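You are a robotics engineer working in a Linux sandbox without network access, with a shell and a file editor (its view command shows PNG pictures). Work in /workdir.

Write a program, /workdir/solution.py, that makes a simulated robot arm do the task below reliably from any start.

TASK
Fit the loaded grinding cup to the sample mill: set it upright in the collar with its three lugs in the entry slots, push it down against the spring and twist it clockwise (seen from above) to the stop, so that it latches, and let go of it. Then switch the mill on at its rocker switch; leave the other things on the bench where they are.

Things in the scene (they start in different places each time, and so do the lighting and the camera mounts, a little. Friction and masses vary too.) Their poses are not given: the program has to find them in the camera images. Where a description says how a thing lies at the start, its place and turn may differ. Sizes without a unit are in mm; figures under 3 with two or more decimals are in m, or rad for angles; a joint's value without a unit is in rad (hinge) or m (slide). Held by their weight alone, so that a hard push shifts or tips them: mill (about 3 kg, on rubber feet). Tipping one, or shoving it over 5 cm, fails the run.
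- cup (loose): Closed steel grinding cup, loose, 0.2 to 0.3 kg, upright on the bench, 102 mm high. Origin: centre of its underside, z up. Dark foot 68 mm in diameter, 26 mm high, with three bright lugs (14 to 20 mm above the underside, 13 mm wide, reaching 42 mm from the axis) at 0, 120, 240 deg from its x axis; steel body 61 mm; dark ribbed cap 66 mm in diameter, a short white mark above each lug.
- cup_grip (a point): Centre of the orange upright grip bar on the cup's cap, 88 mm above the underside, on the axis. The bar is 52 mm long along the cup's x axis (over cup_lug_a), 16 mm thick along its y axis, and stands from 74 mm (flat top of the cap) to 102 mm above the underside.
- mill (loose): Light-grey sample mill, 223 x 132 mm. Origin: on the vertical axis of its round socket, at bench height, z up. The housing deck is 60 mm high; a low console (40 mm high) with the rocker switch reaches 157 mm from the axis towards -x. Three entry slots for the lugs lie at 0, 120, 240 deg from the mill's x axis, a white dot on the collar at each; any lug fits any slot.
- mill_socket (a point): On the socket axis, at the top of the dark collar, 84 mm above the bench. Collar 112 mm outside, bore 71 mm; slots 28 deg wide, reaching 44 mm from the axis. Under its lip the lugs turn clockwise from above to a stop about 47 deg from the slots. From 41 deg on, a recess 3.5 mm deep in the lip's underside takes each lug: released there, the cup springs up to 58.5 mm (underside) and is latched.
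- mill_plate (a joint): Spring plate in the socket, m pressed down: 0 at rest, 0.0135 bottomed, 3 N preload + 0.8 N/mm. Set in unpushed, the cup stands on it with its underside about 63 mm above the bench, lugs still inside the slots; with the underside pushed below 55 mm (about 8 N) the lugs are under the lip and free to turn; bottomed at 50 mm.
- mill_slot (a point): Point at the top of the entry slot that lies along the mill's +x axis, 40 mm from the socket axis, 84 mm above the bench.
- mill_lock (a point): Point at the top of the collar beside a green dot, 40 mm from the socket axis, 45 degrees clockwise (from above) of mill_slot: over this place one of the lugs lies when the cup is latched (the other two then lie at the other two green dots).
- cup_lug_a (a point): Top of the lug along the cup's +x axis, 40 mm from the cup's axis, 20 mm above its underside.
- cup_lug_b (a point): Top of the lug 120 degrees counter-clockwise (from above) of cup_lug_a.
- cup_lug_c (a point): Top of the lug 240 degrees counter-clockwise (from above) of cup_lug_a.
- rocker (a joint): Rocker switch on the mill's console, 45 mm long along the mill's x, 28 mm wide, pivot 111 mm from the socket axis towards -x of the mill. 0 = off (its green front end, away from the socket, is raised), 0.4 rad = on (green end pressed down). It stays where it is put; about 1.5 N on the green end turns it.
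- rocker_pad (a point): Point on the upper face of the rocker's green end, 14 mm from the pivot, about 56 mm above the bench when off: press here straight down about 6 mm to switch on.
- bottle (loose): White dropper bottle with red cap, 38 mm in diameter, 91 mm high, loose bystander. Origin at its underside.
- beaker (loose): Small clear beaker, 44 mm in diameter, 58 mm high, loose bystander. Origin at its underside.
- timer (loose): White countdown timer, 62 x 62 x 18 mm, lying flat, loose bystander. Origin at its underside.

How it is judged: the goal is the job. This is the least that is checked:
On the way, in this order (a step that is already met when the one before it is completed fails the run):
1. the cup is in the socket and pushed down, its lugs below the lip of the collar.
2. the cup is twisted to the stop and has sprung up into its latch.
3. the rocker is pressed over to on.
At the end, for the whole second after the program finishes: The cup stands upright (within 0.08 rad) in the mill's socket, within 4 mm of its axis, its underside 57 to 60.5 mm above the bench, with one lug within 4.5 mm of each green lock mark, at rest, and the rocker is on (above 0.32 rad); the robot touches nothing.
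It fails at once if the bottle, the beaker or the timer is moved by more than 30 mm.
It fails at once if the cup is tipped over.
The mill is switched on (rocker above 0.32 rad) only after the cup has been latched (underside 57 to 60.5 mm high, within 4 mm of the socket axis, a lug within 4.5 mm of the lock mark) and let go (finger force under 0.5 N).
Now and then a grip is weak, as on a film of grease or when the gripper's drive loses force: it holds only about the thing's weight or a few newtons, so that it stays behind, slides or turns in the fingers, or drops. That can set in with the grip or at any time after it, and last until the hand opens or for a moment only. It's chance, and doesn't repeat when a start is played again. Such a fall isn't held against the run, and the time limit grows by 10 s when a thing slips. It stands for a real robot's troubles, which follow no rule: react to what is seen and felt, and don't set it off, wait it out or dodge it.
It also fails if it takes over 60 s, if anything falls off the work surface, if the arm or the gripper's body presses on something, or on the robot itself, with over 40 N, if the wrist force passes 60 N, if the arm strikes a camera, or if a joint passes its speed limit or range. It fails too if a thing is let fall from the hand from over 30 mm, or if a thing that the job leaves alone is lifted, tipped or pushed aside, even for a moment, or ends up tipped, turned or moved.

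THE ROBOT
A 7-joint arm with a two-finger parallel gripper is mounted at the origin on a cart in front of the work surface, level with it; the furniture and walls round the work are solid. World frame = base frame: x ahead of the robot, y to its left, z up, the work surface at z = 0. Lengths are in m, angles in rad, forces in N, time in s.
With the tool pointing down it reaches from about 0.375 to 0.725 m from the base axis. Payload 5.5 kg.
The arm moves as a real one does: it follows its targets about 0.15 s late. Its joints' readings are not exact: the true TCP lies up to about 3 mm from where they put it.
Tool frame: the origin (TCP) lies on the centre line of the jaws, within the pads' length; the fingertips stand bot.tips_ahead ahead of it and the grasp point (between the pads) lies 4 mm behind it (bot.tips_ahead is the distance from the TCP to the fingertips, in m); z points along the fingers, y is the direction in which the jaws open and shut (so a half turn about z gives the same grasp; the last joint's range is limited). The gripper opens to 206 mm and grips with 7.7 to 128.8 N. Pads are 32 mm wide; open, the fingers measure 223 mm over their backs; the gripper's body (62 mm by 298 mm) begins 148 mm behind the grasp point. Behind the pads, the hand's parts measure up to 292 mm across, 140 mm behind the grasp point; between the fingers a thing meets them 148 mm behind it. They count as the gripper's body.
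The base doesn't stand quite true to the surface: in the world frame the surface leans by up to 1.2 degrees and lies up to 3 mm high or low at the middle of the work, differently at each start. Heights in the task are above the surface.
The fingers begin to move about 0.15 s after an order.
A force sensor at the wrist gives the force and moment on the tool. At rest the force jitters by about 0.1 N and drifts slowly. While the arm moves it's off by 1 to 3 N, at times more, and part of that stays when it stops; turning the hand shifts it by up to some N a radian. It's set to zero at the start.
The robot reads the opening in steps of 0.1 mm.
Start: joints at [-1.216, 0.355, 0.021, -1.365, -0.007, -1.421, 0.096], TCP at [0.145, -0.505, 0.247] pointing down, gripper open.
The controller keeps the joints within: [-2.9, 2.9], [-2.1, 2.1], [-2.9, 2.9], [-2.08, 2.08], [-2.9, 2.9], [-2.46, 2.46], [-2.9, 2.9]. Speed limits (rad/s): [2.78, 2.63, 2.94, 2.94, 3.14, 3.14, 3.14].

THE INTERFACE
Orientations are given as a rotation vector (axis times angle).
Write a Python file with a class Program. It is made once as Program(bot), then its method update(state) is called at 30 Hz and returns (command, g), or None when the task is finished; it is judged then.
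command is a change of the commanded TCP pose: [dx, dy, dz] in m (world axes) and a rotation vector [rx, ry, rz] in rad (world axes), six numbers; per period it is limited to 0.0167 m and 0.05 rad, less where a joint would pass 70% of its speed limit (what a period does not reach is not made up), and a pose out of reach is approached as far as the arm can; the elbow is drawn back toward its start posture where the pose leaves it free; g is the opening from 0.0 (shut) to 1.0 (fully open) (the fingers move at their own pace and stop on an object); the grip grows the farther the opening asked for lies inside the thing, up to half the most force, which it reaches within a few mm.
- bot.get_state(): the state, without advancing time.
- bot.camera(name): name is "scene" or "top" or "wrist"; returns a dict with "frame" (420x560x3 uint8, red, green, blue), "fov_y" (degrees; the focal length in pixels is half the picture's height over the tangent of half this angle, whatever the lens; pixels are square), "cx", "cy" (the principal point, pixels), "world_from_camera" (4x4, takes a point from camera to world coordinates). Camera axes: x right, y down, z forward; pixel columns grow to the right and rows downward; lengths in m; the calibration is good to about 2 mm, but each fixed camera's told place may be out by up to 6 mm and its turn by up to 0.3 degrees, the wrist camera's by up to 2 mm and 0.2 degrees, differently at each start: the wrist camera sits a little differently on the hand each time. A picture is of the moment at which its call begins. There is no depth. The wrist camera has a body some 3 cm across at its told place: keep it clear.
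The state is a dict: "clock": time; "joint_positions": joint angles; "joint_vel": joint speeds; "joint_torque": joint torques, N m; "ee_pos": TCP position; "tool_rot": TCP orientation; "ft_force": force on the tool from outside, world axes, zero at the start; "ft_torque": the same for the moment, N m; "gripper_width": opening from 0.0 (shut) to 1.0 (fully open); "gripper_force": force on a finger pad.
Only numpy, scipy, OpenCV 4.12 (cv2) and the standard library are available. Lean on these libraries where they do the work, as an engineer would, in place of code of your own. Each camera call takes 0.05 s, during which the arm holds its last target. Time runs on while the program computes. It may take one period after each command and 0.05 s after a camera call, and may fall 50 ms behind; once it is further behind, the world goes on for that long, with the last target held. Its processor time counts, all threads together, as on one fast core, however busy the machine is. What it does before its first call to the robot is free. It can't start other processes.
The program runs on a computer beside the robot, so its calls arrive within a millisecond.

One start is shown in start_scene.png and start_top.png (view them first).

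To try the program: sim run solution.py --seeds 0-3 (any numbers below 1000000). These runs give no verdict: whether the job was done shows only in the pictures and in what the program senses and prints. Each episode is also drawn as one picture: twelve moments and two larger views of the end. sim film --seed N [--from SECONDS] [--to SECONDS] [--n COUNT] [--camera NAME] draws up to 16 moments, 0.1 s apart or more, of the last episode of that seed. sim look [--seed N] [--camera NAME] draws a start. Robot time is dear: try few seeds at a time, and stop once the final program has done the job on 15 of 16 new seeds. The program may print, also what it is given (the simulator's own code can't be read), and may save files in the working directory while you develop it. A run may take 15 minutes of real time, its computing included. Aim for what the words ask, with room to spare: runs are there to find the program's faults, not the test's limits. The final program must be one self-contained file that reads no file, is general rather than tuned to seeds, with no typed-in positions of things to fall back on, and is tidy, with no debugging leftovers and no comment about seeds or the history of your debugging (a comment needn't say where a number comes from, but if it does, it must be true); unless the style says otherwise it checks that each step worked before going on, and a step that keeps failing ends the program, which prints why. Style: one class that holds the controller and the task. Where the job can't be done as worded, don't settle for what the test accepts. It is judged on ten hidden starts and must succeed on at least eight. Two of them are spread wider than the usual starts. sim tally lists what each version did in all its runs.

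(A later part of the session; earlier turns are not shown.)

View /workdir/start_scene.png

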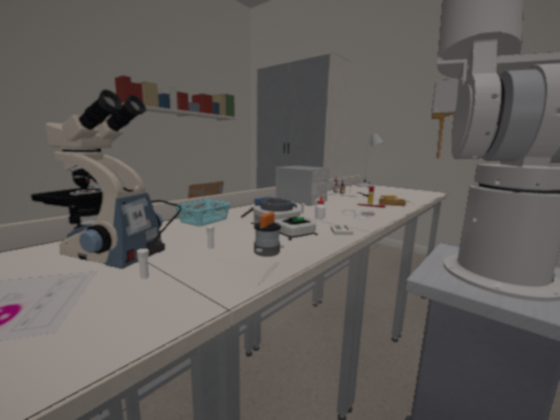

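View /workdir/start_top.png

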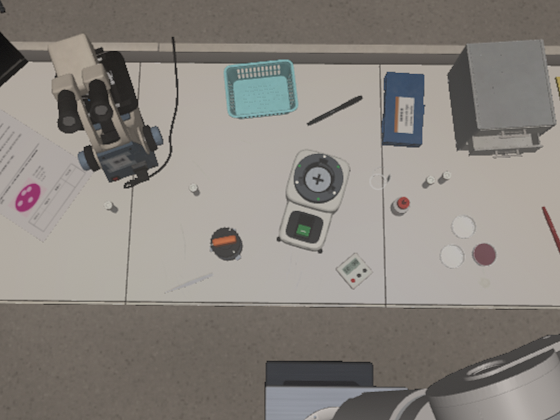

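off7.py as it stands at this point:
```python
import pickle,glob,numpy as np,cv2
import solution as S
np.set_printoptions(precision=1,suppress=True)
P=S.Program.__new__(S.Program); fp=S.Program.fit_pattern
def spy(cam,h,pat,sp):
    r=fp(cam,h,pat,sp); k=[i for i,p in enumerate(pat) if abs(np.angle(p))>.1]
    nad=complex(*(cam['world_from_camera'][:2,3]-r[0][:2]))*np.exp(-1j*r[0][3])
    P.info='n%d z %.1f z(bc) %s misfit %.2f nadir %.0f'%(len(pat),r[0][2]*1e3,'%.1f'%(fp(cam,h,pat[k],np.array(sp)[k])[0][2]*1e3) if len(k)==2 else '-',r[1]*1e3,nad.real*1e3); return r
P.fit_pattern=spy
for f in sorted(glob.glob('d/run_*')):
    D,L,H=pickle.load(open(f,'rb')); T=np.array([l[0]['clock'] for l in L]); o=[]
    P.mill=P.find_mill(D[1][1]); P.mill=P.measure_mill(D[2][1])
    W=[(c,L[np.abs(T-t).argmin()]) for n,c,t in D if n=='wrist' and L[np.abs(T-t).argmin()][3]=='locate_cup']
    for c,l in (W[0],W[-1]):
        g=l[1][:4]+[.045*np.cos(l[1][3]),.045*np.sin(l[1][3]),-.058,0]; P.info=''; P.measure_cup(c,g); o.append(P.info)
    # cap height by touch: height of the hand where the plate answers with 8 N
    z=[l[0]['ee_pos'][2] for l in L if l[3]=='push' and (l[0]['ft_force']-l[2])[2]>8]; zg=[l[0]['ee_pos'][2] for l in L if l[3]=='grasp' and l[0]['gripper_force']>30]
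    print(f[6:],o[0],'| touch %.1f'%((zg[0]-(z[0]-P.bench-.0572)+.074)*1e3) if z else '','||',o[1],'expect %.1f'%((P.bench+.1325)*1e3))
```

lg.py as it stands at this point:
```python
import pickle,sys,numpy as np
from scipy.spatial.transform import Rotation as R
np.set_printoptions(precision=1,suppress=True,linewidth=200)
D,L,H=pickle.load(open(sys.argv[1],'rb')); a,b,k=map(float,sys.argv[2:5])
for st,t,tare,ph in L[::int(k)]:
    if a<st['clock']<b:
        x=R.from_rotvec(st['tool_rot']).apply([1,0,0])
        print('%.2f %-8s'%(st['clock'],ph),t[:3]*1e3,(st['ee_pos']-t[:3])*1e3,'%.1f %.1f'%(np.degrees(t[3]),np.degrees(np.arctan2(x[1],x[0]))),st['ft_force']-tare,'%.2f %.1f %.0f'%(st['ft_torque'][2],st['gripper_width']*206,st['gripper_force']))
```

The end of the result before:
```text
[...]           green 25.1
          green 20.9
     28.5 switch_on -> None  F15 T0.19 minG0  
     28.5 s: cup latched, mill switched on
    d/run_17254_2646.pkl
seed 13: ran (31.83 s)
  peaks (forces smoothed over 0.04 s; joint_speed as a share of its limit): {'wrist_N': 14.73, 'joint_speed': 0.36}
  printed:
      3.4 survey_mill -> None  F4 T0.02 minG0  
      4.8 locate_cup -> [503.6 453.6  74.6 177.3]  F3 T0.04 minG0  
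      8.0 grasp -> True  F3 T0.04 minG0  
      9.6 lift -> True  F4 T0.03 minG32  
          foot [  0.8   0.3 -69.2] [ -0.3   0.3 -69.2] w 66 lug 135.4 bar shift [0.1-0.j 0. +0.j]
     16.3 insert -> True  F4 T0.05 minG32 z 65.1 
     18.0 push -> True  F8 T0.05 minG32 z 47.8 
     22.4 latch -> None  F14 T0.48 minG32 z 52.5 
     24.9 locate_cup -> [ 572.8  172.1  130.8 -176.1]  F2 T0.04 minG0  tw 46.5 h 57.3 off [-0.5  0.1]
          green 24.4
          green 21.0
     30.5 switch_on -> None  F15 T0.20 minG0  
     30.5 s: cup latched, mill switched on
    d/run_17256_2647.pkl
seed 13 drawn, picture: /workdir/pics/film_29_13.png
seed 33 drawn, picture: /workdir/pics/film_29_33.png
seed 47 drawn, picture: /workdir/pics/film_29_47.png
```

```bash
cd /workdir; python3 off7.py | tail -3; python3 lg.py d/run_17256_2647.pkl 7.7 23 14;  python3 lg.py d/run_17254_2646.pkl 14.5 17 5; python3 -c "
import pickle,cv2,numpy as np
R=[]
for f in ('17253_2642','17254_2646','17256_2647'):
  D,L,H=pickle.load(open(f'd/run_{f}.pkl','rb'));T=np.array([l[0]['clock'] for l in L])
  ph=[L[np.abs(T-d[2]).argmin()][3] for d in D]
  k=[3,4,5,[i for i,p in enumerate(ph) if p=='insert'][-6],[i for i,p in enumerate(ph) if p=='locate_cup'][-1]]
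  R.append(np.hstack([cv2.resize(D[i][1]['frame'][120:290,195:365,::-1],None,fx=2.2,fy=2.2,interpolation=cv2.INTER_CUBIC) for i in k]))
cv2.imwrite('m.png',cv2.convertScaleAbs(np.vstack(R),alpha=1.3))"
```

View /workdir/m.png

```text
17253_2642.pkl n3 z 70.1 z(bc) 69.5 misfit 0.11 nadir 9 | touch 70.8 || n3 z 129.9 z(bc) 129.4 misfit 0.08 nadir 12 expect 128.6
17254_2646.pkl n3 z 72.6 z(bc) 69.9 misfit 0.28 nadir -15 | touch 68.0 || n3 z 129.1 z(bc) 128.0 misfit 0.12 nadir 10 expect 127.5
17256_2647.pkl n2 z 74.6 z(bc) 74.6 misfit 0.00 nadir -36 | touch 81.5 || n2 z 130.8 z(bc) 130.8 misfit 0.00 nadir -37 expect 132.0
7.72 grasp    [503.6 453.6  70.6] [-0.1  0.2  0.4] 42.0 42.0 [0.4 0.2 2.7] 0.02 82.4 0
8.33 lift     [503.6 453.6  77.6] [ 0.7  1.2 -4.2] 42.0 42.0 [ 0.2  0.6 -0.5] 0.03 65.4 32
8.95 lift     [503.6 453.6 106.7] [ -0.6  -0.6 -14. ] 42.0 42.0 [-1.   0.4 -1.5] 0.03 65.4 32
9.57 lift     [503.6 453.6 172.7] [-0.5  1.9 -4.2] 42.0 42.0 [-0.1  0.2  0.9] 0.03 65.4 32
10.13 insert   [499.3 389.1 172.7] [-0.2 28.6  0.3] 49.8 46.9 [ 0.7  1.4 -0.3] 0.02 65.4 32
10.75 insert   [495.2 272.3 172.7] [-4.7 28.7  0.8] 67.1 62.6 [-0.4  0.8 -0.7] 0.02 65.4 32
11.37 insert   [536.8 188.4 172.7] [-16.2  14.6   2.4] 85.1 80.9 [ 0.5 -1.1 -0.1] 0.03 65.4 32
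11.98 insert   [574.8 145.9 172.7] [-5.7  4.6  2.9] 94.8 93.4 [ 1.1 -0.5 -0.8] 0.03 65.4 32
12.50 insert   [572.9 147.7 171.9] [ 3.1 -4.5  1.4] 95.0 94.9 [ 0.8 -0.  -0.2] 0.03 65.4 32
13.12 insert   [572.8 172.7 165.7] [-3.6 -3.8  2.7] 95.0 95.1 [ 0.5 -0.2  0.4] 0.03 65.4 32
13.58 insert   [572.9 173.  163.7] [ 0.9 -0.6  2.2] 95.0 94.9 [0.2 0.2 0.7] 0.03 65.4 32
14.05 insert   [572.9 173.  158.1] [0.8 0.7 3.2] 95.0 95.0 [0.1 0.5 1.1] 0.03 65.4 32
14.57 insert   [572.9 173.  152.5] [-0.1  0.3  2.3] 95.0 95.0 [0.4 0.3 0.1] 0.04 65.4 32
15.03 insert   [572.9 173.  146.9] [-0.2  0.1  2.1] 95.0 95.0 [-0.2  0.1  0.4] 0.03 65.4 32
15.50 insert   [572.9 173.  141.3] [-0.1  0.   2.1] 95.0 95.0 [-0.2  0.5  0.4] 0.03 65.4 32
15.97 insert   [572.9 173.  135.7] [-0.   0.   2.1] 95.0 95.0 [-0.2  0.4  0.3] 0.02 65.4 32
16.48 push     [572.9 173.  130.1] [-0. -0.  2.] 95.0 95.0 [-0.8  0.2  3.4] 0.03 65.4 32
16.95 push     [572.9 173.  124.5] [0.1 0.  2.3] 95.0 95.0 [-0.  -0.1  6.6] 0.04 65.4 32
17.42 push     [572.9 173.  118.9] [0.1 0.  2.2] 95.0 95.0 [-0.2  0.4  7.8] 0.04 65.0 64
17.88 push     [572.9 173.  115.8] [0.1 0.  1.2] 95.0 95.0 [-1.   0.2 10.7] 0.03 65.0 64
18.35 latch    [573.  173.  116.4] [-1.1 -0.6 -0.4] 89.8 92.9 [ 5.1  1.1 14.1] 0.08 65.0 64
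18.82 latch    [573.3 172.9 116.8] [-0.9 -0.5 -1.3] 75.9 80.1 [-0.6 -0.5 12. ] 0.08 65.0 64
19.28 latch    [573.3 172.9 117. ] [ 0.2 -0.2 -1.4] 61.9 66.2 [-0.3 -0.2 12.4] 0.08 65.0 64
19.75 latch    [573.3 172.9 117.2] [ 0.3 -0.3 -1.3] 52.9 54.8 [-0.3 -0.3 11.5] 0.07 65.0 64
20.22 latch    [573.3 172.9 117.2] [ 0.3 -0.3 -1.3] 50.6 51.1 [-0.3 -0.5 11.6] 0.08 65.0 64
20.68 latch    [573.2 172.  118.1] [ 0.4  2.1 -2.7] 48.7 49.4 [-2.1 -5.  15. ] 0.31 65.0 64
21.15 latch    [573.1 170.8 119.1] [ 0.1  1.9 -3.2] 46.8 47.5 [ 0.7 -4.9  8.3] 0.29 65.0 64
21.62 latch    [573.2 170.7 119.4] [-0.4  1.8 -3.4] 48.0 47.9 [ 3.2 -1.9 10.2] 0.10 65.0 64
22.08 latch    [573.2 170.2 122.6] [-0.1  2.5 -4.6] 48.0 48.1 [-0.7 -2.3  8.5] 0.08 65.0 64
22.55 start    [573.2 170.1 120.6] [-1.   1.6  0.6] 48.0 48.1 [1.7 2.7 5.4] 0.03 66.0 1
14.57 insert   [568.6 137.8 141.4] [0.  0.  2.4] -7.4 -7.4 [ 0.5  0.3 -0.5] 0.02 64.9 64
14.73 insert   [568.6 137.8 139.4] [-0.1 -0.   2.2] -7.4 -7.4 [ 0.4  0.3 -0.5] 0.02 64.9 64
14.90 insert   [568.6 137.8 137.4] [-0.  -0.   2.2] -7.4 -7.4 [ 0.6  0.5 -0.6] 0.02 64.9 64
15.07 insert   [568.6 137.8 135.4] [-0.  -0.   2.2] -7.4 -7.4 [ 0.6  0.5 -0.2] 0.02 64.9 64
15.23 insert   [568.6 137.8 133.4] [-0.  -0.   2.2] -7.4 -7.4 [ 0.3  0.1 -0.3] 0.02 64.9 64
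15.40 insert   [568.6 137.8 131.4] [-0.  -0.   2.3] -7.4 -7.4 [-0.1  0.3  2.8] 0.00 64.9 64
15.57 insert   [568.6 137.8 129.4] [ 0.1 -0.   2.4] -7.4 -7.4 [-0.5  0.4  4.8] 0.00 64.9 64
15.73 insert   [568.6 137.8 127.4] [ 0.1 -0.   2.3] -7.4 -7.4 [-0.1  0.5  6.2] 0.00 64.9 64
15.95 push     [568.6 137.8 125.4] [ 0.1 -0.   2.2] -7.4 -7.4 [-0.6  0.6  7.9] -0.01 64.9 64
16.12 push     [568.6 137.8 123.8] [ 0.1 -0.1  2.1] -7.4 -7.4 [-0.8  0.5  9. ] -0.00 64.9 64
16.28 push     [568.6 137.8 122.8] [ 0.1 -0.1  1.7] -7.4 -7.4 [-1.2  0.6 10. ] -0.00 64.9 64
16.45 push     [568.6 137.8 122.3] [ 0.1 -0.1  1.3] -7.4 -7.4 [-1.1  0.5 11.1] 0.00 64.9 64
16.62 latch    [568.6 137.8 123.4] [ 0.1 -0.1 -0. ] -8.4 -7.6 [-0.4  0.1 11. ] 0.03 64.9 64
16.78 latch    [568.6 137.8 123.3] [ 0.1 -0.1  0. ] -11.7 -9.0 [ 1.  -0.  11.3] 0.06 64.9 64
16.95 latch    [568.6 138.  123.3] [-0.4 -2.  -1. ] -16.6 -12.6 [ 3.7  5.9 11.3] 0.10 64.9 64
```

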